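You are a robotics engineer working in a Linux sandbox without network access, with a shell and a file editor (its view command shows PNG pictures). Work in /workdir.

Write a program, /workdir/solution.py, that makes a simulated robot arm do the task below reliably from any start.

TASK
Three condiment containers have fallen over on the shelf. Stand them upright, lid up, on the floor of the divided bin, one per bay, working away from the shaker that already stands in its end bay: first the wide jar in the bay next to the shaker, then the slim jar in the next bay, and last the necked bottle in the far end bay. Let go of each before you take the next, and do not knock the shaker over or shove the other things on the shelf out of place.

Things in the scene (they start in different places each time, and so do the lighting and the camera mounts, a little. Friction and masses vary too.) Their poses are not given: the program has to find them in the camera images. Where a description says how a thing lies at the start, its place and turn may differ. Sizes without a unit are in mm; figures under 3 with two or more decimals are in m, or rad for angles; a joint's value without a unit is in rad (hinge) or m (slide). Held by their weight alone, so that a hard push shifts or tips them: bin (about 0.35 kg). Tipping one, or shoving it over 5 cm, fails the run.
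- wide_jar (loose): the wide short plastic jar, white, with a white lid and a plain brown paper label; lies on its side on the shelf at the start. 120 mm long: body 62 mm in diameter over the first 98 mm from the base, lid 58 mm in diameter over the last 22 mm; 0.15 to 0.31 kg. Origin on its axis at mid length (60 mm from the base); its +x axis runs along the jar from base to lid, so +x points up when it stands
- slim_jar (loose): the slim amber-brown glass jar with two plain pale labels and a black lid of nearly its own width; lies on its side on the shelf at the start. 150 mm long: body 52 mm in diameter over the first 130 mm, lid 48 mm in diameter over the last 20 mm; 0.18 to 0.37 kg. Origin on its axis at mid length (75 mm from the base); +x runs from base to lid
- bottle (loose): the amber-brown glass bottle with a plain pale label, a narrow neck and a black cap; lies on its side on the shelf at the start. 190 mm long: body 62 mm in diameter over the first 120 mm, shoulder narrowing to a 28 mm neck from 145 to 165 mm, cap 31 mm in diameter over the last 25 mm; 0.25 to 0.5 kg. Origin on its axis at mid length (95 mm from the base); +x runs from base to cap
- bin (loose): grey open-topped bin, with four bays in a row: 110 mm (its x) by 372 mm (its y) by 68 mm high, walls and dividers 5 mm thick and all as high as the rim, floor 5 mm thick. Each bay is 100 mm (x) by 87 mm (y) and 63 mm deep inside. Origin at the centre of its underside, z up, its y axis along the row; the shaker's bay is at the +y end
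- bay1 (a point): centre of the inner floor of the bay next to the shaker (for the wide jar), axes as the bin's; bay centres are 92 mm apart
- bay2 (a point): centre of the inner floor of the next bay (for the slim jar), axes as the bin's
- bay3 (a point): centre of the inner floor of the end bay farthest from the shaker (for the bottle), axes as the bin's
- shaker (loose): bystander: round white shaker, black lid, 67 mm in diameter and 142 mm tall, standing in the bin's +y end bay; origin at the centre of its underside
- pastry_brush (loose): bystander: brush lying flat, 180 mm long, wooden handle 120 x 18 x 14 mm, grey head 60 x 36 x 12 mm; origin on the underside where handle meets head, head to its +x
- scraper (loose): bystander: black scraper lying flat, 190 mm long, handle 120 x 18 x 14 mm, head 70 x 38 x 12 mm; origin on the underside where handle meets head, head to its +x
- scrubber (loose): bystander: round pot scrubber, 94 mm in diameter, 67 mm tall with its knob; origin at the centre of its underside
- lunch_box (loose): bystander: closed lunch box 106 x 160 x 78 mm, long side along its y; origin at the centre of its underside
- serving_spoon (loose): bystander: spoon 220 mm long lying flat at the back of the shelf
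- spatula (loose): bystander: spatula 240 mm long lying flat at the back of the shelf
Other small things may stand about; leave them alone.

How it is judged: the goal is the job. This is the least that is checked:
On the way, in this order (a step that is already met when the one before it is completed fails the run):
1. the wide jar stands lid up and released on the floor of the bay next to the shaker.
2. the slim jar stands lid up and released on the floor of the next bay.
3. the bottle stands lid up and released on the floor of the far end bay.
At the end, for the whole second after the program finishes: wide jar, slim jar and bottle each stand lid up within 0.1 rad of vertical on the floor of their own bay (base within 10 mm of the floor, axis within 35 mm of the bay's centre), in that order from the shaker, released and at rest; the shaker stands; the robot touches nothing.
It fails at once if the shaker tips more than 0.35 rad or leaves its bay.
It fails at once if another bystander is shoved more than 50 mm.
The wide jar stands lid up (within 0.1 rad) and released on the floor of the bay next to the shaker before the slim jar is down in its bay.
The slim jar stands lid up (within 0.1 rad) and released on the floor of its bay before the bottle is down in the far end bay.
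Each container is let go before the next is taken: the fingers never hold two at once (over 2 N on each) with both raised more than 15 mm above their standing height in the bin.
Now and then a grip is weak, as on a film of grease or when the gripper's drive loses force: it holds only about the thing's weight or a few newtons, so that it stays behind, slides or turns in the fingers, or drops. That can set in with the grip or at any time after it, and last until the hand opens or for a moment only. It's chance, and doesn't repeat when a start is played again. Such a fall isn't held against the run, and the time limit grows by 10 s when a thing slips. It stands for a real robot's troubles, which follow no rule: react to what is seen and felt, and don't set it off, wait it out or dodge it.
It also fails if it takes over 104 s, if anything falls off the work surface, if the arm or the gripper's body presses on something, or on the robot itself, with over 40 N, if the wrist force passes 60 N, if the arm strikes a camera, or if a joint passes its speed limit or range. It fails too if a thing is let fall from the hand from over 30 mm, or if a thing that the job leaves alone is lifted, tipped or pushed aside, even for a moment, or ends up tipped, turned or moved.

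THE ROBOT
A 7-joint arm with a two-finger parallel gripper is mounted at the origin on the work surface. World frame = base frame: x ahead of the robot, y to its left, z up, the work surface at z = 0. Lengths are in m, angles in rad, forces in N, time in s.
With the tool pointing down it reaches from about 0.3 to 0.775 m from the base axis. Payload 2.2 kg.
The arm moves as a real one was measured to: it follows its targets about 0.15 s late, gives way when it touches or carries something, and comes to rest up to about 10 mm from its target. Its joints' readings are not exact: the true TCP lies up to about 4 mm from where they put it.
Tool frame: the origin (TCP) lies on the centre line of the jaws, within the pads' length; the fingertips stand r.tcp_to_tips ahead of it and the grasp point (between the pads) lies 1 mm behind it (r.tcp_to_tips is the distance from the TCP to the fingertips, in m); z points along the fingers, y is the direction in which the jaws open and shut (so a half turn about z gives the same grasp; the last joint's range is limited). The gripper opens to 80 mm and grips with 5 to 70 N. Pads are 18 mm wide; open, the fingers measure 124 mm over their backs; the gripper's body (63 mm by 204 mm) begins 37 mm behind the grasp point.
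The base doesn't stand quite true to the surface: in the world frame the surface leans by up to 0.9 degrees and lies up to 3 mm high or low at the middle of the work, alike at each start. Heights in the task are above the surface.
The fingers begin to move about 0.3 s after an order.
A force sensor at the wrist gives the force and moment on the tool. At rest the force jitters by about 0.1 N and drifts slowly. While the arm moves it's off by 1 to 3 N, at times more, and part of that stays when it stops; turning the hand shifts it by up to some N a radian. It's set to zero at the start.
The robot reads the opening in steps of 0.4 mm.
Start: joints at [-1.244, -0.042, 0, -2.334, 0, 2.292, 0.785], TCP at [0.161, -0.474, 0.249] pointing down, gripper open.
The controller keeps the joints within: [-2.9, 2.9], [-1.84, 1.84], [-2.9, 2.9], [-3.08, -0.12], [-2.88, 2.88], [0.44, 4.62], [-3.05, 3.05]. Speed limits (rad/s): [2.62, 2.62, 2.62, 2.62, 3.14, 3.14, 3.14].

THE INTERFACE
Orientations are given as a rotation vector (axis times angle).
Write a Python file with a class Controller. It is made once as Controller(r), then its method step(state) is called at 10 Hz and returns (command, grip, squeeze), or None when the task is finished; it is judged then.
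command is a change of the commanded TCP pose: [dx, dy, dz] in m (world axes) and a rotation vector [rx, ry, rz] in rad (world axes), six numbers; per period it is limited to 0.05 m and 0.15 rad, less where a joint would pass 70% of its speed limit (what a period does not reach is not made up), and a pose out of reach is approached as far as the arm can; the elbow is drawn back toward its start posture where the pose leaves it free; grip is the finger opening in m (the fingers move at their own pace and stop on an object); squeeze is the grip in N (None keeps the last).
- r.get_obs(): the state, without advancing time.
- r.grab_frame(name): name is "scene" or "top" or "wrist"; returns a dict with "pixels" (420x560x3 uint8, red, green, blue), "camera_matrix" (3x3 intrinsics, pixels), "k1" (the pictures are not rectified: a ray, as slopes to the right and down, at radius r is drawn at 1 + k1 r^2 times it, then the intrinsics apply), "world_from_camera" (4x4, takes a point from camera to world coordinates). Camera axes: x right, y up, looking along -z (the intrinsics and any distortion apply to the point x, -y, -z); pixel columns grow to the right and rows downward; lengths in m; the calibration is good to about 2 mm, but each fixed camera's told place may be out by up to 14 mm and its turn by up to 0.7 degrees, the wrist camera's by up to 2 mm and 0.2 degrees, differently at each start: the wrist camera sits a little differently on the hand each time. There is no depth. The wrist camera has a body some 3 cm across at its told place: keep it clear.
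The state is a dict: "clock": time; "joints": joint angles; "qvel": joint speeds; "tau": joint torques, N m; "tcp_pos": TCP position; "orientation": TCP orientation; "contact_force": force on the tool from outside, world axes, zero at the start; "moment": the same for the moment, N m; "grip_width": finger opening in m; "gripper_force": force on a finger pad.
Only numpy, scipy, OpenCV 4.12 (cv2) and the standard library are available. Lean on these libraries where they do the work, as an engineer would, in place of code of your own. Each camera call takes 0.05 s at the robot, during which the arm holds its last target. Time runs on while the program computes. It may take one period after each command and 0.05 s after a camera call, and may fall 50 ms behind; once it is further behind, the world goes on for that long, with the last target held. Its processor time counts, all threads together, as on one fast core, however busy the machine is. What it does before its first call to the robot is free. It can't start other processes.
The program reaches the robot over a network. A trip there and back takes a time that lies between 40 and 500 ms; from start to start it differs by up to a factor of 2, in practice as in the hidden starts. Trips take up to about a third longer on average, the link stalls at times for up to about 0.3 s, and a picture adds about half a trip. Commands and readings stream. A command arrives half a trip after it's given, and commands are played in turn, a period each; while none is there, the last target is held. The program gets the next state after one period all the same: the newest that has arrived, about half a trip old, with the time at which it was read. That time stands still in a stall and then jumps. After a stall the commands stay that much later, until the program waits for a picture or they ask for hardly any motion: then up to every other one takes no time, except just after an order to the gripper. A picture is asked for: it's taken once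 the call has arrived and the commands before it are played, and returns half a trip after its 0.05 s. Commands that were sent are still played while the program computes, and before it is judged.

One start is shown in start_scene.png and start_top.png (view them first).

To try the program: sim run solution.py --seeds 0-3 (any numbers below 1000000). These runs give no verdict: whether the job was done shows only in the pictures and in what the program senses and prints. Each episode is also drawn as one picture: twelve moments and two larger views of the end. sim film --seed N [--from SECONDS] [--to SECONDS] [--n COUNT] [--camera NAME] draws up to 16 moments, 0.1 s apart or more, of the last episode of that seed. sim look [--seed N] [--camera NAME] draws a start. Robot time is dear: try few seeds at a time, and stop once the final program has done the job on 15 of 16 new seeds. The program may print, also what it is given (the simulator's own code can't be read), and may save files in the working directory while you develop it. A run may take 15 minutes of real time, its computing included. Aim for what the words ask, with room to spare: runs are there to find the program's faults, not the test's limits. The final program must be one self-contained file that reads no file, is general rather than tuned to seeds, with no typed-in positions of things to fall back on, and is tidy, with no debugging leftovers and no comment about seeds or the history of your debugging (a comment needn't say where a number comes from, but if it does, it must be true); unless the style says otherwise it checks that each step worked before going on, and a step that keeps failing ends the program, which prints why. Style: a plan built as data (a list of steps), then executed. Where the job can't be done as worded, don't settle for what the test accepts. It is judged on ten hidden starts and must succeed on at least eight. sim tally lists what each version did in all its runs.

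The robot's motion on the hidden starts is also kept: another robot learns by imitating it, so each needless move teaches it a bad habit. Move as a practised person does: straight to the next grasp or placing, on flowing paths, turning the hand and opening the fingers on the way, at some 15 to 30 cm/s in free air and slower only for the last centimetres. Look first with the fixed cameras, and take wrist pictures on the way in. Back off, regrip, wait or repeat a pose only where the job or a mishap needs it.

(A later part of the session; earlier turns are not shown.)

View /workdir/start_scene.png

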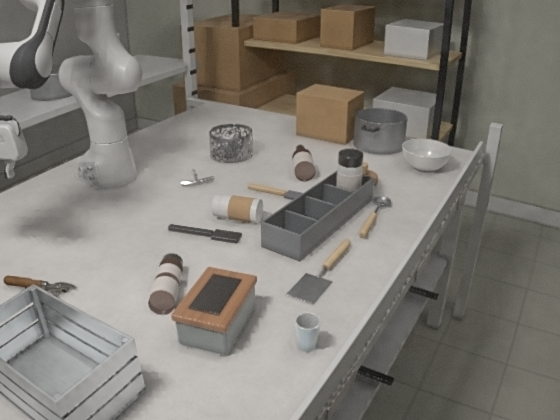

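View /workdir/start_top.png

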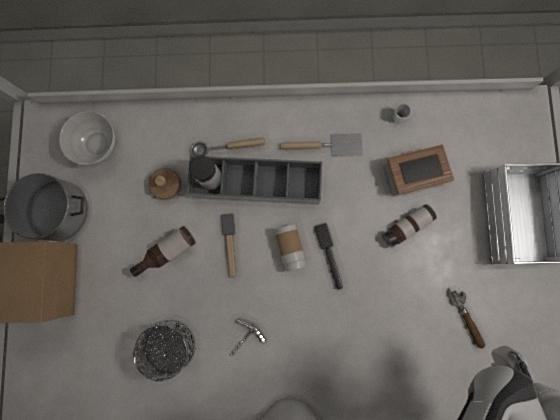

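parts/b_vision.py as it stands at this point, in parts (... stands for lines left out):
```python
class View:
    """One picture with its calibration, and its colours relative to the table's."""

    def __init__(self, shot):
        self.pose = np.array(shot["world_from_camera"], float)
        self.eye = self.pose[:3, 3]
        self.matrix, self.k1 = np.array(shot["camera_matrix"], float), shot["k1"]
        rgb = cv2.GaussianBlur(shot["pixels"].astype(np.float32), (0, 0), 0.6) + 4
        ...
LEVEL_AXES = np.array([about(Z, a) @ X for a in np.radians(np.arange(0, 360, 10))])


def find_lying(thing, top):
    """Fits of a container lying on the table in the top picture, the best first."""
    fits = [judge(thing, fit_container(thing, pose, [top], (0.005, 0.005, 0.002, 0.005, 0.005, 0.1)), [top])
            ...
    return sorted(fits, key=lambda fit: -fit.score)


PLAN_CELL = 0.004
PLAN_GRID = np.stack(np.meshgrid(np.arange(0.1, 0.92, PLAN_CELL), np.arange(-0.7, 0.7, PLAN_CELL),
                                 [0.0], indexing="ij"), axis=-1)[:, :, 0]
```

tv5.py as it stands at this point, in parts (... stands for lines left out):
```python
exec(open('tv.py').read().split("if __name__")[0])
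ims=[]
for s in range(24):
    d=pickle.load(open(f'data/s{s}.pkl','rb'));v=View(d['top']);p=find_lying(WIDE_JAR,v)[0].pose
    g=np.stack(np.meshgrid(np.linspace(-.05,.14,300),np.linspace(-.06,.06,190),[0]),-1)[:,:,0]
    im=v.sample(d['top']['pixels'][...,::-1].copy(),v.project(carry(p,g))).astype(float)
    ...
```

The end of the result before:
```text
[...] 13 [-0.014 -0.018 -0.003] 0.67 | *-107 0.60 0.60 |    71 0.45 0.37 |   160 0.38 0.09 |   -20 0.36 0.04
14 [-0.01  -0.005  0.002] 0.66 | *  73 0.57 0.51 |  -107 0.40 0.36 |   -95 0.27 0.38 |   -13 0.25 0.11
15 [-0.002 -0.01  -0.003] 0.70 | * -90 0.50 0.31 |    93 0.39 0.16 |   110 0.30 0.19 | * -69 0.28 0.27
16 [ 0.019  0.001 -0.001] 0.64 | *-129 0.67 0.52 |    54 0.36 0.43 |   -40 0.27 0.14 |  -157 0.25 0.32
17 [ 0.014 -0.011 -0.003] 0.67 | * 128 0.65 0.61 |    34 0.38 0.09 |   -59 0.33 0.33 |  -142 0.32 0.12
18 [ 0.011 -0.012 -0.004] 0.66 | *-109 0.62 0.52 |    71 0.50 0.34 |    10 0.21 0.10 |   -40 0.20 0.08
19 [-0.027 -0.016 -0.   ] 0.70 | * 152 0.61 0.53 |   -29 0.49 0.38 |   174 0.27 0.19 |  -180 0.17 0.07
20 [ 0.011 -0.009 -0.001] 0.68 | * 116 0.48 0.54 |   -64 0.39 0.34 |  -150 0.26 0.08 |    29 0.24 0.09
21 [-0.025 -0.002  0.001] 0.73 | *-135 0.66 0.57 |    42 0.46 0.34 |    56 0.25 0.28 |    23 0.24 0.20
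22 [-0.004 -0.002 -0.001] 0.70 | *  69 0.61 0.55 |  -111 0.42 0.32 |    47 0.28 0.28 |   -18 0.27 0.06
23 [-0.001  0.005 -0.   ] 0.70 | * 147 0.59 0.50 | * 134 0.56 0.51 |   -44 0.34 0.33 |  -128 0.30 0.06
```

```bash
cd /workdir; cat > parts/c_arm.py <<'E'

# ---------------------------------------------------------------- the arm and the hand
# A hand pose is (x, y, z, yaw, roll, lean). With no roll or lean the tool points down and its
# camera side faces the heading `yaw`; lean tips the wrist toward that side. Yaw is not wrapped,
# so it also says which way round the last joint is wound.

PERIOD = 0.1
LINKS = ((0, 0.333, 0), (0, 0, -1), (0, 0.316, 1), (0.0825, 0, 1), (-0.0825, 0.384, -1),
         (0, 0, 1), (0.088, 0, 1))      # modified DH: length, offset, twist in quarter turns
WRIST_TO_TCP = 0.2112
JOINT_LOW = np.array([-2.9, -1.84, -2.9, -3.08, -2.88, 0.44, -3.05])
JOINT_HIGH = np.array([2.9, 1.84, 2.9, -0.12, 2.88, 4.62, 3.05])
JOINT_SPEED = 0.55 * np.array([2.62, 2.62, 2.62, 2.62, 3.14, 3.14, 3.14])
ELBOW_PULL = 0.6 * np.array([0, 1, 1, 1, 1, 1, 0])      # toward the start posture, per second

SPEED, TURN_SPEED, ACCELERATION = 0.27, 1.3, 0.7
LOOK_SPEED, TOUCH_SPEED = 0.08, 0.03
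OPEN, SQUEEZE = 0.08, 70.0
GRASP_TO_TCP = 0.001
POINT_DOWN = Rotation.from_euler("x", np.pi)


def hand_turn(hand):
    return Rotation.from_euler("ZXY", hand[..., 3:]) * POINT_DOWN


def hand_frame(hand):
    return frame(hand_turn(hand).as_matrix(), hand[:3])


def hand_pose(tool, near_yaw):
    """The hand pose of a tool frame, wound as near to `near_yaw` as it can be."""
    yaw, roll, lean = (Rotation.from_matrix(tool[:3, :3]) * POINT_DOWN).as_euler("ZXY")
    return np.r_[tool[:3, 3], near_yaw + (yaw - near_yaw + np.pi) % (2 * np.pi) - np.pi, roll, lean]


def shifted(hand, move):
    return hand + np.r_[move, 0, 0, 0]


def away(hand):
    """The direction in which the hand leaves what lies between its open fingers."""
    return unit(0.6 * Z - hand_frame(hand)[:3, 2])


def arm_kinematics(joints):
    """TCP positions, rotations and Jacobians for rows of joint angles."""
    turn, place = np.tile(np.eye(3), (len(joints), 1, 1)), np.zeros((len(joints), 3))
    axes, origins = [], []
    for (length, offset, twist), cos, sin in zip(LINKS, np.cos(joints.T), np.sin(joints.T)):
        x, y, z = turn.transpose(2, 0, 1)
        if twist:
            y, z = twist * z, -twist * y
        place = place + length * x + offset * z
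        turn = np.stack([cos[:, None] * x + sin[:, None] * y, cos[:, None] * y - sin[:, None] * x, z], -1)
        axes.append(z)
        origins.append(place)
    place, axes = place + WRIST_TO_TCP * turn[..., 2], np.stack(axes, 1)
    jacobian = np.concatenate([np.cross(axes, place[:, None] - np.stack(origins, 1)), axes], -1)
    return place, turn @ about(Z, -np.pi / 4), jacobian.transpose(0, 2, 1)


def step_times(paths):
    """Seconds that each step of the path(s) takes at full speed."""
    steps = np.diff(paths, axis=-2)
    return np.maximum(np.linalg.norm(steps[..., :3], axis=-1) / SPEED,
                      np.linalg.norm(steps[..., 3:], axis=-1) / TURN_SPEED)


def predict_joints(joints, posture, paths):
    """The joint angles with which the robot would follow each path, ignoring their ranges."""
    joints, track = np.tile(joints, (len(paths), 1)), []
    times = np.pad(step_times(paths), ((0, 0), (1, 0)))
    turns = hand_turn(paths.reshape(-1, 6)).as_matrix().reshape(*paths.shape[:2], 3, 3)
    for k in range(paths.shape[1]):
        place, turn, jacobian = arm_kinematics(joints)
        error = np.hstack([paths[:, k, :3] - place,
                           Rotation.from_matrix(turns[:, k] @ turn.mT).as_rotvec()])
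        pull = (ELBOW_PULL * (posture - joints) * np.minimum(1.3 * times[:, k, None], 1))[..., None]
        step = pull + jacobian.mT @ np.linalg.solve(jacobian @ jacobian.mT + 1e-4 * np.eye(6),
                                                    error[..., None] - jacobian @ pull)
        joints = joints + step[..., 0]
        track.append(joints)
    return np.stack(track, 1)


def finger_corners(opening, side):
    """Corners of one finger in the tool frame."""
    return np.array([(x, side * (opening / 2 + y), z) for x in (-0.0105, 0.0105)
                     for y, z in ((0, 0.008), (0.014, 0.008), (0.022, -0.015), (0.022, -0.038),
                                  (0, -0.038))])


def hand_spheres(camera):
    """Rows (x, y, z, radius) in the tool frame that cover the open hand, wrist and camera."""
    body = itertools.product((-0.0235, 0.0235), np.linspace(-0.094, 0.094, 11), (-0.046, -0.07, -0.095))
    wrist = ((-0.115, 0.045), (-0.16, 0.048), (-0.21, 0.058), (-0.26, 0.055))
    return np.array([(*corner, 0.0) for side in (-1, 1) for corner in finger_corners(OPEN, side)]
                    + [(*spot, 0.009) for spot in body] + [(0, 0, z, radius) for z, radius in wrist]
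                    + [(*camera, 0.026)])


def container_spheres(thing, held):
    """Spheres in the tool frame that cover a container held at the pose `held`."""
    rim = container_outline(thing, held)[:12]
    along = np.arange(thing.radius, thing.length, 0.02)
    return np.vstack([np.column_stack([rim, np.zeros(12)]),
                      np.column_stack([carry(held, np.outer(along, X)), thing.radius_at(along)])])


def container_block(thing, pose):
    axis, middle = pose[:3, 0], carry(pose, thing.length / 2 * X)
    level, upright = np.hypot(*axis[:2]), abs(axis[2])
    return Block(*middle[:2], heading(axis), thing.length / 2 * level, thing.radius * (1 - upright),
                 thing.radius * upright, middle[2] + thing.length / 2 * upright + thing.radius * level)


def clearance(hands, spheres, blocks):
    """For each hand pose, the least distance from its spheres to the blocks and the table."""
    flat = hands.reshape(-1, 6)
    points = (flat[:, None, :3] + spheres[:, :3] @ hand_turn(flat).as_matrix().mT).astype(np.float32)
    least = points[..., 2] + 0.003
    for block in blocks:
        near = points[..., 2] - spheres[:, 3] < block.top + 0.04
        x, y, z = (points[near] - np.float32((block.x, block.y, block.top))).T
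        cos, sin = np.cos(block.yaw), np.sin(block.yaw)
        x, y = abs(cos * x + sin * y) - block.half_x, abs(cos * y - sin * x) - block.half_y
        beside = signed_distance(x, y) - block.rounding
        least[near] = np.minimum(least[near], signed_distance(beside, z))
    return (least - spheres[:, 3]).min(axis=1).reshape(hands.shape[:-1])


def signed_distance(a, b):
    """Distance to the quadrant a < 0, b < 0; negative inside it."""
    return np.hypot(np.maximum(a, 0), np.maximum(b, 0)) + np.minimum(np.maximum(a, b), 0)


def crowding(gap, wanted):
    """The cost of passing with less than the wanted gap."""
    return 12 * (np.maximum(wanted - gap, 0) / wanted) ** 2


# ---------------------------------------------------------------- paths

def curve(control, count=48):
    """A smooth path from the first to the last control pose, in steps of equal duration."""
    knots = np.r_[0, 0, np.linspace(0, 1, len(control) - 1), 1, 1]
    dense = BSpline(knots, np.array(control), 2)(np.linspace(0, 1, 150))
    clock = np.r_[0, np.cumsum(step_times(dense) + 1e-9)]
    return resample(dense, clock, np.linspace(0, clock[-1], count))


def resample(path, clock, times):
    return np.column_stack([np.interp(times, clock, column) for column in path.T])


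def route(start, end, leave, arrive, spheres, blocks):
    """The shortest of a few arcs that keeps clear of the blocks.

    It sets off along the vector `leave`, turns the hand on the way and comes in from `arrive`.
    """
    def pose(position, turned):
        return np.r_[position, start[3:] + turned * (end[3:] - start[3:])]

    out, back = start[:3] + leave, end[:3] + arrive
    middle = (out + back) / 2
    best = None
    for rise, inward in ((0, 0), (0.035, 0), (0.02, 0.05), (0.08, 0), (0.07, 0.07), (0.15, 0.03)):
        swerve = rise * Z - inward * unit(middle * (1, 1, 0))
        swerve = swerve + unit(middle * (1, 1, 0)) * max(0, 0.42 - np.hypot(*middle[:2]))
        path = curve([start, pose(start[:3] + leave / 2, 0),
                      pose(0.85 * out + 0.15 * back + 0.8 * swerve, 0.15),
                      pose(middle + swerve, 0.55), pose(back + 0.5 * rise * Z, 0.95), end])
        gaps = clearance(path[::2], spheres, blocks)
        ends = np.linspace(0, 1, len(gaps))
        wanted = np.minimum(np.minimum(0.025, max(gaps[0], 0) + 0.004 + 0.1 * ends),
                            max(gaps[-1], 0) + 0.004 + 0.1 * ends[::-1])
        crowded = crowding(gaps, wanted).max()
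        cost = crowded + 8 * (rise + inward)
        if best is None or cost < best[0]:
            best = cost, path
        if crowded < 0.3:
            break
    return best[1]


def timed(path, joints, first_speed, last_speed):
    """One pose of the path for each period, within the limits of speed and acceleration."""
    joint_steps = abs(np.diff(joints, axis=0))
    near_stop = np.minimum(joints - JOINT_LOW, JOINT_HIGH - joints)[1:] < 0.03
    shortest = np.maximum(step_times(path),
                          (joint_steps * np.where(near_stop, 5, 1) / JOINT_SPEED).max(axis=1))
    length = step_times(path) * SPEED + 1e-9
    limit = np.r_[first_speed, (length / (shortest + 1e-9))[1:], last_speed]
    bend = np.linalg.norm(np.diff(np.diff(path[:, :3], axis=0) / length[:, None], axis=0), axis=1)
    limit[1:-1] = np.minimum(limit[1:-1], np.sqrt(ACCELERATION * length[1:] / (bend + 1e-9)))
    distance = np.r_[0, np.cumsum(length)]
    if last_speed <= TOUCH_SPEED:
        limit = np.minimum(limit, np.interp(distance[-1] - distance, (0, 0.012, 0.06),
                                            (last_speed, 0.045, SPEED)))
    speed = np.sqrt((limit ** 2 + 2 * ACCELERATION * abs(distance[:, None] - distance)).min(axis=1))
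    clock = np.r_[0, np.cumsum(2 * length / (speed[1:] + speed[:-1]))]
    return resample(path, clock, np.linspace(0, clock[-1], int(np.ceil(clock[-1] / PERIOD)) + 1)[1:])


# ---------------------------------------------------------------- grasps and placings

Grasp = namedtuple("Grasp", "grip flipped roll")
LOOK_BACK = 0.10        # how far from the grasp the wrist camera takes its picture
RIM_GAP = 0.028         # between a carried container's base and the bin's rim
RETREAT = 0.09


def grasp_frame(pose, grasp):
    """The tool frame for a grasp of the container at `pose`."""
    turn = (about(X, grasp.roll) @ about(Y, grasp.grip.lean) @ about(X, np.pi)
            @ about(Z, np.pi * grasp.flipped))
    return pose @ frame(turn, grasp.grip.at * X + (GRASP_TO_TCP - grasp.grip.short) * turn[:, 2])


def standing_hand(held, base, yaw):
    """The hand pose that stands a container, held at `held`, upright with its base at `base`."""
    hand = np.array([0, 0, 0, yaw, 0, -np.arctan2(held[0, 0], -held[2, 0])])
    return shifted(hand, base - carry(hand_frame(hand), held[:3, 3]))


def rate_placings(held, base, spheres, blocks):
    """The few best hand poses for standing a container at `base`, as (cost, hand pose)."""
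    yaws = np.arange(-2.6, 3.8, 0.2)
    first = standing_hand(held, np.zeros(3), 0.0)
    turns = Rotation.from_euler("z", yaws[:, None])
    hands = np.column_stack([base + turns.apply(first[:3]), yaws, np.tile(first[4:], (len(yaws), 1))])
    backed = hands + np.pad(turns.apply(away(first)) * RETREAT / 2, ((0, 0), (0, 3)))
    wrists = hands[:, :3] - WRIST_TO_TCP * hand_turn(hands).as_matrix()[..., 2]
    stretch = np.maximum(np.hypot(wrists[:, 0], wrists[:, 1]) - 0.6, 0)
    gaps = clearance(np.stack([hands, backed]), spheres, blocks).min(axis=0)
    costs = crowding(gaps, 0.018) + (stretch / 0.1) ** 2
    return [(costs[k], hands[k]) for k in np.argsort(costs)[:5]]


def strain(joints):
    """The cost of coming near the joints' stops or a stretched elbow, for each track."""
    room = np.minimum(joints - JOINT_LOW, JOINT_HIGH - joints).min(axis=(1, 2))
    stretch = np.maximum(joints[..., 3].max(axis=1) + 1.0, 0)
    return (np.maximum(0.15 - room, 0) / 0.12) ** 2 + (stretch / 0.2) ** 2


def choose_handling(thing, pose, base, start, joints, posture, spheres, blocks):
    """The grasp, its hand pose and the placing that leave most room and take least turning."""
    lying = abs(pose[2, 0]) < 0.6
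    rolls = (0, -0.1, 0.1, -0.2, 0.2, -0.32, 0.32) if lying else np.arange(-np.pi, np.pi, np.pi / 8)
    grasps = [Grasp(*g) for g in itertools.product(thing.grips, (0, 1), rolls)
              if not lying or g[0].lean < 1]
    hands = np.array([hand_pose(grasp_frame(pose, grasp), 0.5) for grasp in grasps])
    aways = np.pad(unit(0.6 * Z - hand_turn(hands).as_matrix()[..., 2]), ((0, 0), (0, 3)))
    gaps = clearance(hands + aways * np.array([0, 0.03, LOOK_BACK])[:, None, None], spheres, blocks)
    costs = (crowding(gaps.min(axis=0), 0.015) + (hands[:, 4] / 0.25) ** 2
             + [grasp.grip.penalty for grasp in grasps])

    options, placings = [], {}
    for k in np.argsort(costs)[:14]:
        grasp = grasps[k]
        if grasp[:2] not in placings:
            held = np.linalg.inv(grasp_frame(pose, grasp)) @ pose
            placings[grasp[:2]] = rate_placings(held, base, spheres, blocks)
        for wind, (cost, placing) in itertools.product((-1, 0, 1), placings[grasp[:2]]):
            hand = hands[k] + (0, 0, 0, 2 * np.pi * wind, 0, 0)
            if -3.0 < hand[3] - heading(hand) < 4.1:
                turning = abs(hand[3] - start[3]) + abs(placing[3] - hand[3])
                options.append((costs[k] + cost + 0.35 * turning, grasp, hand, placing))
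    options = sorted(options, key=lambda option: option[0])[:90]
    stops = np.array([(start, hand, placing) for _, _, hand, placing in options])
    paths = np.concatenate([np.linspace(stops[:, 0], stops[:, 1], 13, axis=1),
                            np.linspace(stops[:, 1], stops[:, 2], 13, axis=1)], axis=1)
    total = [option[0] for option in options] + strain(predict_joints(joints, posture, paths)[:, 8:])
    return total.min(), *options[np.argmin(total)][1:]

E
cat > parts/d_ctrl.py <<'E'

# ---------------------------------------------------------------- driving the arm

class Arm:
    """Streams hand poses to the robot and trims out what it sags and sticks.

    Its generators yield one command per period; `state` is renewed between them.
    """
    TURN_WEIGHT = np.array([1, 1, 1, 0.15, 0.15, 0.15])     # metres per radian, to compare errors

    def __init__(self, state):
        self.state = state
        self.posture = np.array(state["joints"])
        self.target = hand_pose(self.tool, self.posture[0] - self.posture[6] + np.pi / 4)
        self.sent = deque([self.tool] * 8, maxlen=8)
        self.trim = np.zeros(6)
        self.opening = OPEN
        self.trimmed_at = state["clock"]

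    @property
    def tool(self):
        return frame(Rotation.from_rotvec(self.state["orientation"]).as_matrix(), self.state["tcp_pos"])

    @property
    def width(self):
        return self.state["grip_width"]

    @property
    def force(self):
        return np.array(self.state["contact_force"])

    @staticmethod
    def difference(goal, pose):
        turn = Rotation.from_matrix(goal[..., :3, :3] @ pose[:3, :3].T)
        return np.concatenate([goal[..., :3, 3] - pose[:3, 3], turn.as_rotvec()], axis=-1)

    def learn_trim(self, freedom):
        """Compares the arm with the command that it is answering now, whatever the lag."""
        if self.state["clock"] == self.trimmed_at:
            return
        self.trimmed_at = self.state["clock"]
        errors = self.difference(np.array(self.sent), self.tool)[1:-2] - self.trim
        errors = resample(errors, np.arange(len(errors)), np.arange(0, len(errors) - 0.99, 0.1))
        sizes = np.linalg.norm(errors * self.TURN_WEIGHT, axis=1)
        pace = np.linalg.norm((errors[0] - errors[-1]) * self.TURN_WEIGHT) / (4 * PERIOD)
        self.trim += errors[np.argmin(sizes)] * freedom * np.interp(pace, (0.08, 0.2), (0.45, 0.1))

    def send(self, target, freedom=1.0):
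        self.learn_trim(freedom)
        self.target, last = target, self.sent[-1]
        goal = frame(about(self.trim[3:], 1.0) @ hand_turn(target).as_matrix(), target[:3] + self.trim[:3])
        command = self.difference(goal, last)
        command /= max(1.0, np.linalg.norm(command[:3]) / 0.045, np.linalg.norm(command[3:]) / 0.148)
        self.sent.append(frame(about(command[3:], 1.0) @ last[:3, :3], last[:3, 3] + command[:3]))
        return command, self.opening, SQUEEZE

    def paused(self):
        """Notes that the commands sent so far have all been played."""
        self.sent.extend([self.sent[-1]] * 5)

    def follow(self, path, first_speed, last_speed, stop=lambda: None, freedom=1.0):
        """Moves along a path; ends early with the reason if `stop` gives one."""
        coarse = np.unique(np.r_[0:len(path):3, len(path) - 1])
        joints = predict_joints(np.array(self.state["joints"]), self.posture, path[None, coarse])[0]
        for target in timed(path, resample(joints, coarse, np.arange(len(path))), first_speed, last_speed):
            yield self.send(target, freedom)
            if reason := stop():
                return reason
        return None

    def hold(self, seconds, until=lambda: None, freedom=0.0):
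        """Keeps the target until `until` gives a reason, or for `seconds` at most."""
        for _ in range(round(seconds / PERIOD)):
            yield self.send(self.target, freedom)
            if reason := until():
                return reason
        return None

    def near_target(self, tolerance):
        return np.linalg.norm(self.tool[:3, 3] - self.target[:3]) < tolerance


# ---------------------------------------------------------------- the steps

FIXED_CAMERA_SPREAD = (0.011, 0.011, 0.004, 0.007, 0.007, 0.015)
BIN_SPREAD = (0.003, 0.003, 0.002, 0.004, 0.004, 0.008)
FOUND = 0.25        # the least score of a fit that is believed
ANY_AXES = np.array([about(Z, a) @ about(Y, -np.radians(rise)) @ X
                     for rise, count in ((-25, 18), (0, 30), (25, 18), (55, 12), (72, 8), (90, 1))
                     for a in np.linspace(0, 2 * np.pi, count, endpoint=False)])


class Controller:
    def __init__(self, robot):
        self.robot = robot
        self.arm = None
        self.commands = self.execute(PLAN)
        self.camera_shift = {"top": np.zeros(3), "scene": np.zeros(3)}
        self.anchored = False       # whether the wrist camera has corrected the fixed ones yet
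        self.poses, self.placed = {}, set()
        self.bin = self.clutter = self.mount = self.spheres = None
        self.grasp = self.placing = self.held = self.held_width = None

    def step(self, state):
        if self.arm is None:
            self.arm = Arm(state)
        self.arm.state = state
        return next(self.commands, None)

    def execute(self, plan):
        todo, mishaps = deque(plan), dict.fromkeys(CONTAINERS, 0)
        while todo:
            action, thing = todo.popleft()
            if thing in self.placed:
                continue
            try:
                yield from getattr(self, action)(thing)
            except Mishap as mishap:
                print(f"{self.arm.state['clock']:.1f} s, {action}: {mishap}")
                if thing is None or mishaps[thing] == MAX_MISHAPS:
                    print("Giving up: this step keeps failing.")
                    return
                mishaps[thing] += 1
                todo = deque([Step(action, thing) for action in RECOVERY]
                             + [step for step in todo if step.thing is not thing])
        print("All three containers stand in their bays.")

    # ---- what is known of the scene

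    def look(self, camera):
        view = View(self.robot.grab_frame(camera), self.camera_shift.get(camera, 0.0))
        self.arm.paused()
        if camera == "wrist" and self.mount is not None:
            for side in (-1, 1):
                view.cover(carry(self.tool_in(view), finger_corners(self.arm.width - 0.004, side)))
        return view

    def tool_in(self, wrist_view):
        return wrist_view.pose @ np.linalg.inv(self.mount)

    def bay_floor(self, bay):
        return carry(self.bin, np.array([0, BAY_Y[bay], BIN_FLOOR]))

    def blocks(self, but):
        yaw, (x, y, z) = heading(self.bin[:3, 0]), self.bin[:3, 3]
        shaker = self.bay_floor(0)
        return [Block(x, y, yaw, *BIN_HALF, 0.0, z + BIN_HEIGHT),
                Block(*shaker[:2], yaw, *(BAY_HALF - SHAKER_RADIUS) * 0.7, SHAKER_RADIUS,
                      shaker[2] + SHAKER_HEIGHT),
                *(container_block(thing, pose) for thing, pose in self.poses.items() if thing is not but),
                *self.clutter]

    def behind_bin(self, view, points):
        """Which of the points the bin's walls hide from a camera."""
        local, eye = (carry(np.linalg.inv(self.bin), p) for p in (points, view.eye))
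        at_rim = local + (eye - local) * ((BIN_HEIGHT - local[:, 2:]) / (eye[2] - local[:, 2:]))

        def bay(p):
            inside = (abs(p[:, :2]) < BIN_HALF).all(axis=1)
            return np.where(inside, np.floor(p[:, 1] / (BAY_Y[0] - BAY_Y[1])), 9)
        return (local[:, 2] < BIN_HEIGHT) & (bay(local) != bay(at_rim))

    def anchor(self, shift):
        """Moves all that the fixed cameras saw by the error that the wrist camera shows in them."""
        for pose in (self.bin, *self.poses.values()):
            pose[:3, 3] += shift
        self.clutter = [b._replace(x=b.x + shift[0], y=b.y + shift[1], top=b.top + shift[2])
                        for b in self.clutter]
        self.camera_shift = {name: old + shift for name, old in self.camera_shift.items()}
        self.anchored = True

    def bin_in_sight(self, view):
        edges = bin_edges(carry(np.linalg.inv(self.bin), view.eye))
        return view.shows(view.project(carry(self.bin, edges.points))).sum()

    def refit_bin(self, view, spread):
        """The bin's pose in a picture, or None if that shows too little of it."""
        fit = fit_edges(bin_edges, self.bin, [view], spread)
        return fit.pose if fit.seen >= 80 and fit.score > 0.45 else None

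    def stands_in_bay(self, thing):
        pose = np.linalg.inv(self.bin) @ self.poses[thing]
        offset = pose[:3, 3] - (0, BAY_Y[thing.bay], BIN_FLOOR)
        return pose[2, 0] > np.cos(0.12) and np.hypot(*offset[:2]) < 0.035 and abs(offset[2]) < 0.015

    # ---- the steps of the plan

    def survey(self, _):
        """Finds the bin, the containers and the clutter with the fixed cameras."""
        top, wrist = self.look("top"), self.look("wrist")
        self.mount = np.linalg.inv(self.arm.tool) @ wrist.pose
        self.spheres = hand_spheres(self.mount[:3, 3])
        found = find_bin(top)
        if found.score < 0.3:
            raise Mishap("the top camera does not show the bin")
        self.bin = found.pose
        scene = self.look("scene")
        scene_bin = fit_edges(bin_edges, self.bin, [scene], 1.4 * np.array(FIXED_CAMERA_SPREAD))
        self.camera_shift["scene"] = self.bin[:3, 3] - scene_bin.pose[:3, 3]
        scene.pose[:3, 3] += self.camera_shift["scene"]
        for thing in CONTAINERS:
            fits = find_lying(thing, top, scene)
            if not fits or fits[0].score < FOUND:
                raise Mishap(f"the top camera does not show the {thing.name}")
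            self.poses[thing] = fits[0].pose
        self.clutter = find_clutter(top, [bin_corners(self.bin), *(
            container_outline(thing, pose) for thing, pose in self.poses.items())])
        yield from ()

    def reach(self, thing):
        """Flies to just short of the grasp and measures the container with the wrist camera."""
        arm = self.arm
        for _ in range(3):
            blocks = self.blocks(but=None)
            _, self.grasp, hand, self.placing = choose_handling(
                thing, self.poses[thing], self.bay_floor(thing.bay), arm.target,
                np.array(arm.state["joints"]), arm.posture, self.spheres, self.blocks(but=thing))
            end = shifted(hand, LOOK_BACK * away(hand))
            near = min(1.0, step_times(np.array([arm.target, end]))[0])
            path = route(arm.target, end, 0.02 * near * Z, 0.05 * near * away(hand), self.spheres, blocks)
            if not self.anchored:
                path = yield from self.sight_bin(path)
            yield from arm.follow(path, LOOK_SPEED, LOOK_SPEED)
            if self.measure(thing, self.look("wrist")):
                return
        raise Mishap(f"the {thing.name} does not stay where it is seen")

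    def sight_bin(self, path):
        """Follows a path to where the wrist camera best shows the bin; returns the rest."""
        points = carry(self.bin, bin_edges(Z).points)
        shown = []
        for hand in path[:-8]:
            local = carry(np.linalg.inv(hand_frame(hand) @ self.mount), points)
            slope = local[:, :2] / np.maximum(-local[:, 2:], 1e-3)
            shown.append(((abs(slope[:, 0]) < 0.65) & (slope[:, 1] > -0.35) & (slope[:, 1] < 0.5)
                          & (local[:, 2] > -0.5)).sum())
        best = int(np.argmax(shown))
        if shown[best] < 90 or best < 4:
            return path
        yield from self.arm.follow(path[:best + 1], 0.02, 1.5 * LOOK_SPEED)
        pose = self.refit_bin(self.look("wrist"), FIXED_CAMERA_SPREAD)
        if pose is None:
            return path[best:]
        shift = pose[:3, 3] - self.bin[:3, 3]
        self.anchor(shift)
        self.bin = pose
        return path[best:] + np.linspace(np.zeros(6), np.r_[shift, 0, 0, 0], len(path) - best)

    def measure(self, thing, view):
        """Fits the container in a wrist picture; says whether the chosen grasp still suits."""
        guess = self.poses[thing]
        spread = (0.007, 0.007, 0.005, 0.03, 0.03, 0.07) if self.anchored else (0.012, 0.012, 0.005, 0.02, 0.02, 0.07)
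        hides = self.behind_bin
        fit = judge(thing, fit_container(thing, guess, [view], spread, hides=hides), [view], hides)
        if fit.score < 0.5:
            fit = max(fit, self.search(thing, [view], guess[:3, 3], LEVEL_AXES, [0.0]), key=lambda f: f.score)
        if fit.score < FOUND:
            raise Mishap(f"the {thing.name} is not where it was seen")
        middle = thing.length / 2 * X
        shift = carry(fit.pose, middle) - carry(guess, middle)
        suits = fit.pose[:3, 0] @ guess[:3, 0] > np.cos(0.3) and np.linalg.norm(shift) < 0.04
        if suits and not self.anchored:
            self.anchor(shift)
        side = unit(np.cross(guess[:3, 2], fit.pose[:3, 0]))
        self.poses[thing] = (frame(np.column_stack([fit.pose[:3, 0], side, np.cross(fit.pose[:3, 0], side)]),
                                   fit.pose[:3, 3]) if suits else axis_frame(fit.pose[:3, 3], fit.pose[:3, 0]))
        return suits

    def grip(self, thing):
        arm = self.arm
        hand = hand_pose(grasp_frame(self.poses[thing], self.grasp), arm.target[3])
        back, start, rest = away(hand), arm.target, arm.force
        height = (start - hand)[:3] @ back

        def bumped():
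            return np.linalg.norm(arm.force - rest) > 12

        path = curve([start, shifted(hand, 0.65 * height * back), shifted(hand, 0.35 * height * back), hand])
        if (yield from arm.follow(path, LOOK_SPEED, TOUCH_SPEED, bumped)):
            raise Mishap(f"the hand met something on its way to the {thing.name}")
        yield from arm.hold(0.7, lambda: arm.near_target(0.003), freedom=1.0)
        arm.opening = 0.0
        wanted = 2 * thing.radius_at(self.grasp.grip.at)
        yield from arm.hold(2.5, lambda: arm.state["gripper_force"] > 0.5 * SQUEEZE or arm.width < wanted - 0.008)
        if abs(arm.width - wanted) > 0.006:
            raise Mishap(f"the fingers closed to {arm.width * 1000:.0f} mm, not on the {thing.name}")
        self.held = centred(np.linalg.inv(arm.tool) @ self.poses[thing])
        self.held_width = arm.width

    def slipped(self):
        return "slipped" if abs(self.arm.width - self.held_width) > 0.003 else None

    def check_hold(self, thing):
        """Measures how the container sits in the fingers; says whether that has changed."""
        view = self.look("wrist")
        tool = self.tool_in(view)
        self.poses[thing] = tool @ self.held
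        if self.arm.width < 0.02:
            raise Mishap(f"the {thing.name} slipped out of the fingers")
        fit = find_in_hand(thing, self.held, tool, view)
        if fit.score < FOUND:
            raise Mishap(f"the {thing.name} cannot be made out in the fingers")
        old, self.held, self.held_width = self.held, centred(np.linalg.inv(tool) @ fit.pose), self.arm.width
        return old[:3, 0] @ self.held[:3, 0] < np.cos(0.1) or np.linalg.norm((old - self.held)[:3, 3]) > 0.012

    def bring(self, thing):
        """Lifts the container and turns it upright on the way to the front of its bay."""
        arm = self.arm
        leave = 0.08 * Z
        for _ in range(5):
            floor = self.bay_floor(thing.bay)
            aside = np.clip(0.3 * (arm.target[:3] - floor) @ self.bin[:3, 1], -0.06, 0.02)
            front = self.bin[:3, :3] @ (-0.1, aside, 0)
            end = standing_hand(self.held, floor + front + (BIN_HEIGHT - BIN_FLOOR + RIM_GAP) * Z,
                                self.placing[3])
            near = min(1.0, step_times(np.array([arm.target, end]))[0])
            spheres = np.vstack([self.spheres, container_spheres(thing, self.held)])
            path = route(arm.target, end, leave, near * (0.15 * front + 0.01 * Z), spheres, self.blocks(but=thing))
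            interrupted = yield from arm.follow(path, 0.03, LOOK_SPEED, self.slipped)
            if interrupted:
                yield from arm.hold(0.6, lambda: arm.width < 0.02)
            changed = self.check_hold(thing)
            if not changed and not interrupted:
                return
            leave = 0.01 * Z
        raise Mishap(f"the {thing.name} keeps turning in the fingers")

    def lower(self, thing):
        arm = self.arm
        floor = self.bay_floor(thing.bay)
        hand = standing_hand(self.held, floor - 0.002 * Z, arm.target[3])
        rise = max(arm.target[2] - hand[2], BIN_HEIGHT - BIN_FLOOR + RIM_GAP)
        over = shifted(hand, rise * Z)
        path = curve([arm.target, (arm.target + over) / 2 + np.r_[0.008 * Z, 0, 0, 0], shifted(over, 0.006 * Z),
                      shifted(over, -0.025 * Z), shifted(hand, 0.03 * Z), hand])
        rest = arm.force

        def trouble():
            return self.slipped() or ("touched" if arm.force[2] - rest[2] > 6 else None)

        reason = yield from arm.follow(path, LOOK_SPEED, TOUCH_SPEED, trouble)
        if not reason:
            reason = yield from arm.hold(0.5, trouble)

    def release(self, thing):
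        arm = self.arm
        self.poses[thing] = arm.tool @ self.held
        arm.opening = OPEN
        if not (yield from arm.hold(2.0, lambda: arm.width > self.held_width + 0.004)):
            raise Mishap("the fingers do not open")
        yield from self.back_off()

    def back_off(self):
        start = self.arm.target
        yield from self.arm.follow(np.linspace(start, shifted(start, RETREAT * away(start)), 16), 0.03, LOOK_SPEED)

    def confirm(self, thing):
        """Checks with the wrist camera that the container stands in its bay."""
        view = self.look("wrist")
        guess = axis_frame(self.poses[thing][:3, 3], Z)
        fit = judge(thing, fit_container(thing, guess, [view], (0.005, 0.005, 0.004, 0.04, 0.04, 0.01),
                                         hides=self.behind_bin), [view], self.behind_bin)
        self.poses[thing] = fit.pose
        if fit.score < FOUND or not self.stands_in_bay(thing):
            raise Mishap(f"the {thing.name} does not stand in its bay")
        self.placed.add(thing)
        yield from ()

    def search(self, thing, views, near, axes, floors):
        def region(points):
            return in_workspace(points)
        hides = self.behind_bin
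        fits = [judge(thing, fit_container(thing, pose, views[:1], (0.006, 0.006, 0.008, 0.1, 0.1, 0.1), hides=hides),
                      views[:1], hides)
                for pose in search_container(thing, views, axes, floors, region, hides)]
        return max(fits, key=lambda fit: fit.score, default=Fit(None, 0.0, 0))

    def find_again(self, thing):
        arm = self.arm
        arm.opening = OPEN
        yield from arm.hold(1.5, lambda: arm.width > 0.07)
        yield from self.back_off()
        fit = self.search(thing, [self.look("wrist"), self.look("scene")], None, ANY_AXES, [0.0, BIN_HEIGHT])
        if fit.score < FOUND:
            raise Mishap(f"the {thing.name} is not to be seen")
        self.poses[thing] = axis_frame(fit.pose[:3, 3], fit.pose[:3, 0])
        if self.stands_in_bay(thing):
            self.placed.add(thing)
E
python3 - <<'E'
b=open('/workdir/parts/b_vision.py').read()
b=b.replace('''    def __init__(self, shot):
        self.pose = np.array(shot["world_from_camera"], float)
''','''    def __init__(self, shot, shift=0.0):
        self.pose = np.array(shot["world_from_camera"], float)
        self.pose[:3, 3] += shift
''')
i=b.index('def find_lying');j=b.index('PLAN_CELL =')
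b=b[:i]+'''def find_lying(thing, top, scene):
    """Fits of a container that lies on the table, the best first.

    The top picture finds it; the scene picture has a say where that leaves a doubt.
    """
    def fit(pose, view):
        spread = (0.006, 0.006, 0.002, 0.005, 0.005, 0.1)
        return judge(thing, fit_container(thing, pose, [view], spread), [view])

    fits = [fit(pose, top) for pose in search_container(thing, [top], LEVEL_AXES, [0.0], in_workspace)]
    fits = [f for f in fits if f.score > max(other.score for other in fits) - 0.1]
    if len(fits) > 1:
        fits.sort(key=lambda f: -f.score - 0.5 * fit(f.pose, scene).score)
    return fits


def centred(held):
    """A container's pose in the tool frame, squared up between the pads."""
    axis = unit(held[:3, 0] * (1, 0, 1))
    return frame(np.column_stack([axis, Y, np.cross(axis, Y)]), held[:3, 3] * (1, 0, 1))


def find_in_hand(thing, held, tool, view):
    """Fits a container that was held at `held` and may have slid or turned between the pads."""
    def fit(pose):
        pads = carry(np.linalg.inv(pose), np.zeros(3))
        return judge(thing, fit_container(thing, tool @ pose, [view], (0.003, 0.0015, 0.003, 0.005, 0.06, 0.005),
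                                          pivot=pads, axes=tool[:3, :3]), [view])

    return fit(held)


'''+b[j:]
open('/workdir/parts/b_vision.py','w').write(b)
E
cat > rec.py <<'E'

# ======== recorder (development only)
import pickle as _pk, time as _tm
_Base = Controller
_fe = fit_edges
class _Robot:
    def __init__(s, r, c): s.r, s.c = r, c
    def grab_frame(s, n):
        f = s.r.grab_frame(n); s.c._fr.append(dict(f, name=n, t=s.c.arm.state['clock'], act=s.c._act, width=s.c.arm.width, fits=[], bin=None if s.c.bin is None else s.c.bin.copy(), held=s.c.held, poses={t.name:p.copy() for t,p in s.c.poses.items()}, shift=dict(s.c.camera_shift))); return f
class Controller(_Base):
    def __init__(s, r):
        global fit_container, fit_edges, choose_handling
        s._fr, s._log, s._act = [], [], None
        super().__init__(_Robot(r, s))
        for a in set(RECOVERY) | {'survey'}:
            def wrap(a=a, f=getattr(s, a)):
                def g(t):
                    s._act = (a, t and t.name)
                    return (yield from f(t))
                return g
            setattr(s, a, wrap())
        j = judge
        def jj(thing, fit, views, *a):
            o = j(thing, fit, views, *a); s._fr[-1]['fits'].append((thing.name, o.pose.copy(), o.score, fit.score, o.seen)); return o
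        globals()['judge'] = jj
        def fe(model, *a, **k):
            o = _fe(model, *a, **k)
            if model is bin_edges: s._fr[-1]['fits'].append(('bin', o.pose.copy(), o.score, o.score, o.seen))
            return o
        fit_edges = fe
        ch = choose_handling
        def c2(*a):
            o = ch(*a); print('  plan', a[0].name, 'cost %.1f' % o[0], tuple(o[1].grip), o[1][1:], np.round(o[2], 2), np.round(o[3], 2)); return o
        choose_handling = c2
    def step(s, st):
        t = _tm.process_time()
        try: o = super().step(st)
        except Exception:
            import traceback; print(traceback.format_exc()); o = None
        s._log.append(dict(st, act=s._act, target=s.arm.target.copy(), trim=s.arm.trim.copy(), opening=s.arm.opening, cpu=_tm.process_time() - t, held=s.held))
        if o is None or st['clock'] > 100:
            k = int(abs(s._fr[0]['world_from_camera'][0, 3]) * 1e7); print('KEY', k)
            _pk.dump((s._log, s._fr), open(f'/workdir/data/k{k}.pkl', 'wb')); return None
        return o
E
cat > build.sh <<'E'
cd /workdir; cat parts/a_head.py parts/b_vision.py parts/c_arm.py parts/d_ctrl.py > solution.py; cat solution.py rec.py > dev.py
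E
cat > run.py <<'E'
import sys,subprocess,re,os
subprocess.run(['sh','/workdir/build.sh'])
o=subprocess.run(['sim','run','dev.py','--seeds',sys.argv[1]],capture_output=True,text=True,cwd='/workdir');o=o.stdout+o.stderr
seed=None
for l in o.splitlines():
    m=re.match(r'seed (\d+):',l)
    if m: seed=m[1]
    m=re.search(r'KEY (\d+)',l)
    if m: os.replace(f'/workdir/data/k{m[1]}.pkl',f'/workdir/data/r{seed}.pkl')
    elif 'printed:' not in l: print(l.replace('(forces smoothed over 0.04 s; joint_speed as a share of its limit)',''))
E
sh build.sh; cat > tp.py <<'E'
import pickle,time,sys
from solution import *
np.set_printoptions(precision=2,suppress=True,linewidth=200)
class R:
    def __init__(s,d): s.d=d
    def grab_frame(s,n): return s.d[n]
for s in range(24):
    d=pickle.load(open(f'data/s{s}.pkl','rb'));c=Controller(R(d));c.arm=Arm(d['obs']);t=time.process_time();list(c.survey(None));t0=time.process_time()-t
    start=c.arm.target;q=c.arm.posture
    for th in CONTAINERS:
        t=time.process_time();bl=c.blocks(th)
        cost,g,h,p=choose_handling(th,c.poses[th],c.bay_floor(th.bay),start,q,c.arm.posture,c.spheres,bl);t1=time.process_time()-t
        end=shifted(h,LOOK_BACK*away(h));p1=route(start,end,.02*Z,.05*away(h),c.spheres,c.blocks(None));t2=time.process_time()-t-t1
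        held=centred(np.linalg.inv(hand_frame(h))@c.poses[th]);sp=np.vstack([c.spheres,container_spheres(th,held)])
        fl=c.bay_floor(th.bay);e=standing_hand(held,fl+[-.1,0,.091],p[3]);p2=route(h,e,.08*Z,np.array([-.015,0,.01]),sp,bl)
        nxt=shifted(p,RETREAT*away(p))
        path=np.vstack([p1,np.linspace(end,h,6),p2,np.linspace(e,p,8),np.linspace(p,nxt,5)]);J=predict_joints(q,c.arm.posture,path[None])[0]
        print(s,th.name[:4],'%.1f'%cost,g.grip.lean,g.flipped,'roll %.2f'%g.roll,'yaw %.2f -> %.2f'%(h[3],p[3]),'gap mm',(1000*np.array([clearance(p1,c.spheres,c.blocks(None)).min(),clearance(h,c.spheres,bl),clearance(p2[8:],sp,bl).min(),clearance(p,c.spheres,bl)])).round(),'zmax %.2f %.2f'%(p1[:,2].max(),p2[:,2].max()),'room %.2f q4 %.2f'%(np.minimum(J-JOINT_LOW,JOINT_HIGH-J).min(),J[:,3].max()),'t %.2f %.3f %.3f'%(t0,t1,t2))
        start=nxt;q=J[-1];c.poses[th]=axis_frame(fl,Z)
E
OMP_NUM_THREADS=1 python3 tp.py
```

```text
0 wide 1.5 0.35 0 roll 0.00 yaw 0.81 -> 0.80 gap mm [102.  20.  23.  13.] zmax 0.26 0.19 room 0.74 q4 -1.88 t 0.67 0.030 0.001
0 slim 0.5 0.35 0 roll 0.00 yaw 1.47 -> 1.00 gap mm [48. 19. 34. 38.] zmax 0.18 0.21 room 0.71 q4 -1.76 t 0.67 0.031 0.002
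0 bott 0.4 0.35 0 roll 0.00 yaw 1.21 -> 0.40 gap mm [31. 23. 31. 17.] zmax 0.20 0.20 room 0.67 q4 -1.61 t 0.67 0.029 0.001
1 wide 1.6 0.35 0 roll 0.00 yaw 0.84 -> 1.00 gap mm [51. 25. 15. 13.] zmax 0.26 0.19 room 0.40 q4 -1.57 t 0.69 0.030 0.001
1 slim 0.7 0.35 0 roll 0.00 yaw 2.18 -> 1.40 gap mm [48. 19. 15. 38.] zmax 0.18 0.21 room 0.42 q4 -1.86 t 0.69 0.031 0.001
1 bott 0.5 0.35 0 roll 0.00 yaw 1.99 -> 1.20 gap mm [28. 24. 31. 28.] zmax 0.20 0.20 room 0.38 q4 -1.84 t 0.69 0.028 0.002
2 wide 3.1 0.35 0 roll -0.20 yaw 1.67 -> 1.00 gap mm [43. 12. 21. 13.] zmax 0.26 0.19 room 0.49 q4 -1.86 t 0.67 0.031 0.001
2 slim 1.3 0.35 1 roll 0.00 yaw 0.42 -> -2.60 gap mm [48. 19. 34. 17.] zmax 0.18 0.21 room 0.69 q4 -1.84 t 0.67 0.030 0.001
2 bott 8.7 0.35 1 roll -0.32 yaw 4.31 -> 3.40 gap mm [43.  7. 31. 13.] zmax 0.23 0.20 room -0.33 q4 -1.34 t 0.67 0.032 0.002
3 wide 2.5 0.35 0 roll 0.10 yaw -2.15 -> 0.80 gap mm [117.  19.  12.  13.] zmax 0.26 0.19 room -1.63 q4 -1.85 t 0.87 0.033 0.001
3 slim 49.1 0.6 1 roll 0.10 yaw -1.47 -> -2.40 gap mm [48. 13. 31. 25.] zmax 0.18 0.22 room -1.61 q4 -1.82 t 0.87 0.031 0.001
3 bott 3.6 0.35 1 roll -0.20 yaw -1.51 -> -2.60 gap mm [45. 13. 31. 10.] zmax 0.21 0.20 room -0.26 q4 -1.76 t 0.87 0.032 0.002
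4 wide 1.6 0.35 0 roll 0.00 yaw -1.27 -> 1.00 gap mm [53. 25. 26. 13.] zmax 0.26 0.19 room -0.17 q4 -1.14 t 0.68 0.031 0.002
4 slim 2.1 0.35 0 roll 0.00 yaw -1.67 -> 0.60 gap mm [48. 13. 34. 17.] zmax 0.18 0.21 room -0.87 q4 -1.37 t 0.68 0.031 0.001
4 bott 3.0 0.35 1 roll 0.00 yaw -0.92 -> -2.60 gap mm [50. 24. 31. 11.] zmax 0.20 0.21 room 0.35 q4 -1.71 t 0.68 0.050 0.003
5 wide 2.3 0.35 0 roll 0.00 yaw 2.08 -> 1.20 gap mm [122.  25.  32.  13.] zmax 0.26 0.19 room 0.51 q4 -1.74 t 0.71 0.034 0.001
5 slim 1.6 0.35 1 roll 0.00 yaw 1.47 -> -2.60 gap mm [48. 19. 16. 16.] zmax 0.18 0.21 room 0.64 q4 -1.85 t 0.71 0.033 0.002
5 bott 0.5 0.35 1 roll 0.00 yaw -2.01 -> -2.00 gap mm [50. 24. 31. 17.] zmax 0.20 0.20 room 0.38 q4 -1.64 t 0.71 0.037 0.002
6 wide 3.0 0.35 0 roll 0.10 yaw -2.93 -> 1.20 gap mm [117.  19.  15.  13.] zmax 0.26 0.19 room -1.88 q4 -2.00 t 0.68 0.034 0.001
6 slim 201.1 0.35 1 roll 0.00 yaw 0.66 -> -2.40 gap mm [42. 19. 30. 16.] zmax 0.18 0.23 room -3.73 q4 -1.70 t 0.68 0.030 0.001
6 bott 7.5 0.35 0 roll -0.20 yaw 2.03 -> 1.00 gap mm [21. 13. 31. 28.] zmax 0.20 0.20 room -1.69 q4 -0.46 t 0.68 0.030 0.001
7 wide 2.4 0.35 0 roll 0.00 yaw -2.47 -> 1.00 gap mm [122.  25.  31.  13.] zmax 0.26 0.19 room -1.72 q4 -1.83 t 0.76 0.034 0.001
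7 slim 37.6 0.35 1 roll -0.10 yaw -1.15 -> -2.60 gap mm [ 37. -11.  22.  15.] zmax 0.18 0.21 room -1.69 q4 -1.99 t 0.76 0.029 0.001
7 bott 0.5 0.35 1 roll 0.00 yaw -1.90 -> -2.60 gap mm [50. 15. 31. 18.] zmax 0.20 0.20 room 0.55 q4 -1.92 t 0.76 0.029 0.002
8 wide 2.1 0.35 0 roll 0.00 yaw 1.93 -> 1.40 gap mm [122.  25.  32.  13.] zmax 0.26 0.19 room 0.52 q4 -1.82 t 0.71 0.036 0.001
8 slim 0.9 0.35 0 roll 0.00 yaw 2.65 -> 1.20 gap mm [48. 19. 17. 38.] zmax 0.18 0.21 room 0.40 q4 -1.83 t 0.71 0.032 0.001
8 bott 0.3 0.35 0 roll 0.00 yaw 1.57 -> 1.00 gap mm [32. 18. 31. 28.] zmax 0.20 0.20 room 0.56 q4 -1.83 t 0.71 0.030 0.002
9 wide 1.6 0.35 0 roll 0.00 yaw 1.18 -> 1.20 gap mm [101.  24.  26.  13.] zmax 0.26 0.19 room 0.68 q4 -1.95 t 1.01 0.030 0.001
9 slim 2.6 0.35 1 roll 0.10 yaw 1.27 -> -2.40 gap mm [48. 12. 29. 14.] zmax 0.18 0.22 room 0.40 q4 -2.02 t 1.01 0.030 0.001
9 bott 3.0 0.35 0 roll -0.10 yaw 1.90 -> 1.40 gap mm [41. 17. 24. 15.] zmax 0.23 0.20 room 0.65 q4 -1.31 t 1.01 0.029 0.002
10 wide 2.6 0.35 0 roll 0.00 yaw 2.63 -> 1.20 gap mm [122.  25.  32.  13.] zmax 0.26 0.19 room 0.49 q4 -1.83 t 0.75 0.055 0.002
10 slim 1.4 0.35 0 roll 0.00 yaw -1.08 -> 0.60 gap mm [48. 19. 16. 20.] zmax 0.18 0.21 room 0.37 q4 -1.92 t 0.75 0.035 0.002
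10 bott 1.0 0.35 0 roll 0.00 yaw 2.14 -> 1.00 gap mm [45. 24. 31. 28.] zmax 0.20 0.20 room 0.48 q4 -1.82 t 0.75 0.031 0.002
11 wide 1.8 0.35 0 roll 0.00 yaw -1.72 -> 0.80 gap mm [104.  25.  15.  13.] zmax 0.26 0.19 room 0.19 q4 -1.74 t 0.72 0.042 0.001
11 slim 0.9 0.35 0 roll -0.10 yaw 1.75 -> 1.00 gap mm [48. 13. 34. 38.] zmax 0.18 0.21 room -0.08 q4 -1.55 t 0.72 0.048 0.002
11 bott 2.8 0.35 1 roll -0.10 yaw -2.15 -> -2.60 gap mm [33. 18. 31. 14.] zmax 0.20 0.20 room -0.17 q4 -0.67 t 0.72 0.040 0.001
12 wide 3.3 0.35 0 roll 0.00 yaw 3.47 -> 1.00 gap mm [122.  24.  12.  13.] zmax 0.26 0.21 room 0.42 q4 -1.73 t 0.65 0.029 0.001
12 slim 2.5 0.35 0 roll -0.10 yaw 3.00 -> 1.00 gap mm [48. 11. 34. 38.] zmax 0.18 0.21 room -1.14 q4 -1.74 t 0.65 0.027 0.001
12 bott 22.8 0.35 0 roll -0.32 yaw 1.02 -> 0.80 gap mm [50. -5. 23. 28.] zmax 0.20 0.20 room 0.77 q4 -1.76 t 0.65 0.031 0.001
13 wide 2.0 0.35 0 roll 0.00 yaw -1.86 -> 0.80 gap mm [122.  25.  32.  13.] zmax 0.26 0.19 room -1.33 q4 -1.94 t 0.74 0.032 0.001
13 slim 5.3 0.35 0 roll -0.10 yaw -3.38 -> 1.40 gap mm [48.  9. 33. 38.] zmax 0.18 0.21 room -1.33 q4 0.26 t 0.74 0.032 0.001
13 bott 36.3 0.35 1 roll -0.10 yaw 4.66 -> 3.60 gap mm [30. 18. 31. 18.] zmax 0.20 0.21 room -3.91 q4 1.92 t 0.74 0.031 0.001
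14 wide 7.3 0.35 0 roll -0.20 yaw 1.28 -> 1.00 gap mm [67.  5. 31. 13.] zmax 0.26 0.21 room 0.51 q4 -1.78 t 0.75 0.033 0.001
14 slim 1.4 0.35 1 roll 0.00 yaw 0.04 -> -2.40 gap mm [48. 19. 33. 15.] zmax 0.18 0.21 room 0.50 q4 -1.86 t 0.75 0.034 0.002
14 bott 4.7 0.35 0 roll -0.20 yaw 1.27 -> 0.80 gap mm [23.  8. 27. 26.] zmax 0.20 0.20 room 0.74 q4 -1.20 t 0.75 0.038 0.001
15 wide 1.7 0.35 0 roll 0.00 yaw -1.57 -> 0.80 gap mm [94. 25. 28. 13.] zmax 0.26 0.19 room -1.77 q4 -1.80 t 0.74 0.034 0.002
15 slim 257.2 0.35 0 roll 0.00 yaw -1.34 -> 0.60 gap mm [48. -7. 19. 20.] zmax 0.18 0.21 room -4.12 q4 -1.64 t 0.74 0.034 0.001
15 bott 363.4 0.35 0 roll 0.00 yaw 2.16 -> 1.20 gap mm [41. 24. 32. 28.] zmax 0.20 0.20 room -2.42 q4 -1.47 t 0.74 0.032 0.002
16 wide 2.7 0.35 0 roll 0.10 yaw -2.24 -> 1.00 gap mm [117.  19.  31.  13.] zmax 0.26 0.19 room -1.70 q4 -1.84 t 0.75 0.042 0.002
16 slim 205.3 0.35 0 roll -0.20 yaw -0.99 -> 0.60 gap mm [48.  8. 34. 18.] zmax 0.18 0.21 room -4.17 q4 -2.01 t 0.75 0.051 0.002
16 bott 369.2 0.35 0 roll 0.00 yaw 1.09 -> 1.20 gap mm [50. 24. 32. 28.] zmax 0.20 0.20 room -2.33 q4 -1.64 t 0.75 0.028 0.001
17 wide 2.4 0.35 0 roll 0.00 yaw 2.24 -> 1.40 gap mm [79. 25. 31. 13.] zmax 0.26 0.19 room 0.42 q4 -1.77 t 0.77 0.049 0.002
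17 slim 1.0 0.35 0 roll 0.00 yaw 2.77 -> 1.20 gap mm [48. 19. 34. 38.] zmax 0.21 0.21 room 0.67 q4 -1.79 t 0.77 0.049 0.003
17 bott 0.1 0.35 0 roll 0.00 yaw 1.15 -> 1.00 gap mm [50. 14. 31. 28.] zmax 0.20 0.20 room 0.85 q4 -1.83 t 0.77 0.030 0.001
18 wide 2.2 0.35 0 roll 0.00 yaw -1.90 -> 1.20 gap mm [61. 24. 20. 13.] zmax 0.26 0.19 room -0.66 q4 -0.07 t 0.87 0.049 0.002
18 slim 43.7 0.35 0 roll 0.20 yaw 1.21 -> 1.20 gap mm [48.  8. 15. 38.] zmax 0.18 0.21 room -0.74 q4 0.62 t 0.87 0.054 0.002
18 bott 0.7 0.35 0 roll -0.10 yaw 1.80 -> 0.80 gap mm [32. 18. 31. 28.] zmax 0.20 0.20 room -0.28 q4 -0.50 t 0.87 0.054 0.002
19 wide 2.7 0.35 0 roll 0.00 yaw 2.65 -> 1.20 gap mm [122.  25.  32.  13.] zmax 0.26 0.21 room 0.56 q4 -1.73 t 0.97 0.051 0.002
19 slim 1.4 0.35 1 roll 0.00 yaw 0.78 -> -2.60 gap mm [41. 19. 12. 17.] zmax 0.18 0.21 room 0.39 q4 -1.84 t 0.97 0.052 0.002
19 bott 1.1 0.35 1 roll 0.00 yaw -1.14 -> -2.00 gap mm [50. 24. 31. 19.] zmax 0.20 0.20 room 0.21 q4 -1.63 t 0.97 0.046 0.002
20 wide 2.3 0.35 0 roll 0.00 yaw 2.03 -> 1.20 gap mm [122.  25.  31.  13.] zmax 0.26 0.19 room 0.59 q4 -1.77 t 0.77 0.033 0.001
20 slim 2.0 0.35 1 roll 0.00 yaw 1.24 -> -2.60 gap mm [48. 19. 31. 14.] zmax 0.18 0.21 room 0.54 q4 -1.84 t 0.77 0.034 0.001
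20 bott 1.6 0.35 0 roll 0.00 yaw 1.33 -> 0.80 gap mm [31. 24. 32. 17.] zmax 0.20 0.21 room 0.63 q4 -1.56 t 0.77 0.034 0.001
21 wide 2.3 0.35 0 roll 0.00 yaw -2.36 -> 0.80 gap mm [122.  25.  30.  13.] zmax 0.26 0.19 room -1.49 q4 -2.04 t 0.68 0.032 0.001
21 slim 2.4 0.35 0 roll -0.10 yaw -2.00 -> 1.20 gap mm [48. 13. 34. 38.] zmax 0.18 0.21 room -1.77 q4 -0.90 t 0.68 0.030 0.001
21 bott 22.0 0.35 1 roll -0.10 yaw -1.82 -> -2.00 gap mm [29.  2. 31. 19.] zmax 0.20 0.21 room -1.09 q4 0.97 t 0.68 0.033 0.001
22 wide 6.0 0.35 0 roll -0.32 yaw 1.21 -> 1.20 gap mm [53.  8. 14. 13.] zmax 0.26 0.19 room 0.70 q4 -1.85 t 0.71 0.034 0.001
22 slim 2.0 0.35 0 roll 0.00 yaw -1.83 -> 0.80 gap mm [47. 19. 33. 24.] zmax 0.18 0.23 room 0.30 q4 -1.37 t 0.71 0.037 0.002
22 bott 2.9 0.35 0 roll 0.00 yaw 2.04 -> 0.20 gap mm [37. 24. 31. 11.] zmax 0.20 0.20 room -0.08 q4 -1.43 t 0.71 0.037 0.002
23 wide 2.7 0.35 0 roll 0.00 yaw 2.57 -> 1.00 gap mm [122.  25.  26.  13.] zmax 0.26 0.19 room 0.64 q4 -1.71 t 0.73 0.036 0.001
23 slim 1.1 0.35 0 roll 0.00 yaw 2.46 -> 0.80 gap mm [48. 19. 34. 31.] zmax 0.18 0.21 room 0.39 q4 -1.81 t 0.73 0.035 0.002
23 bott 0.7 0.35 0 roll 0.00 yaw 1.77 -> 0.60 gap mm [32. 24. 31. 25.] zmax 0.20 0.21 room 0.69 q4 -1.82 t 0.73 0.029 0.001
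```

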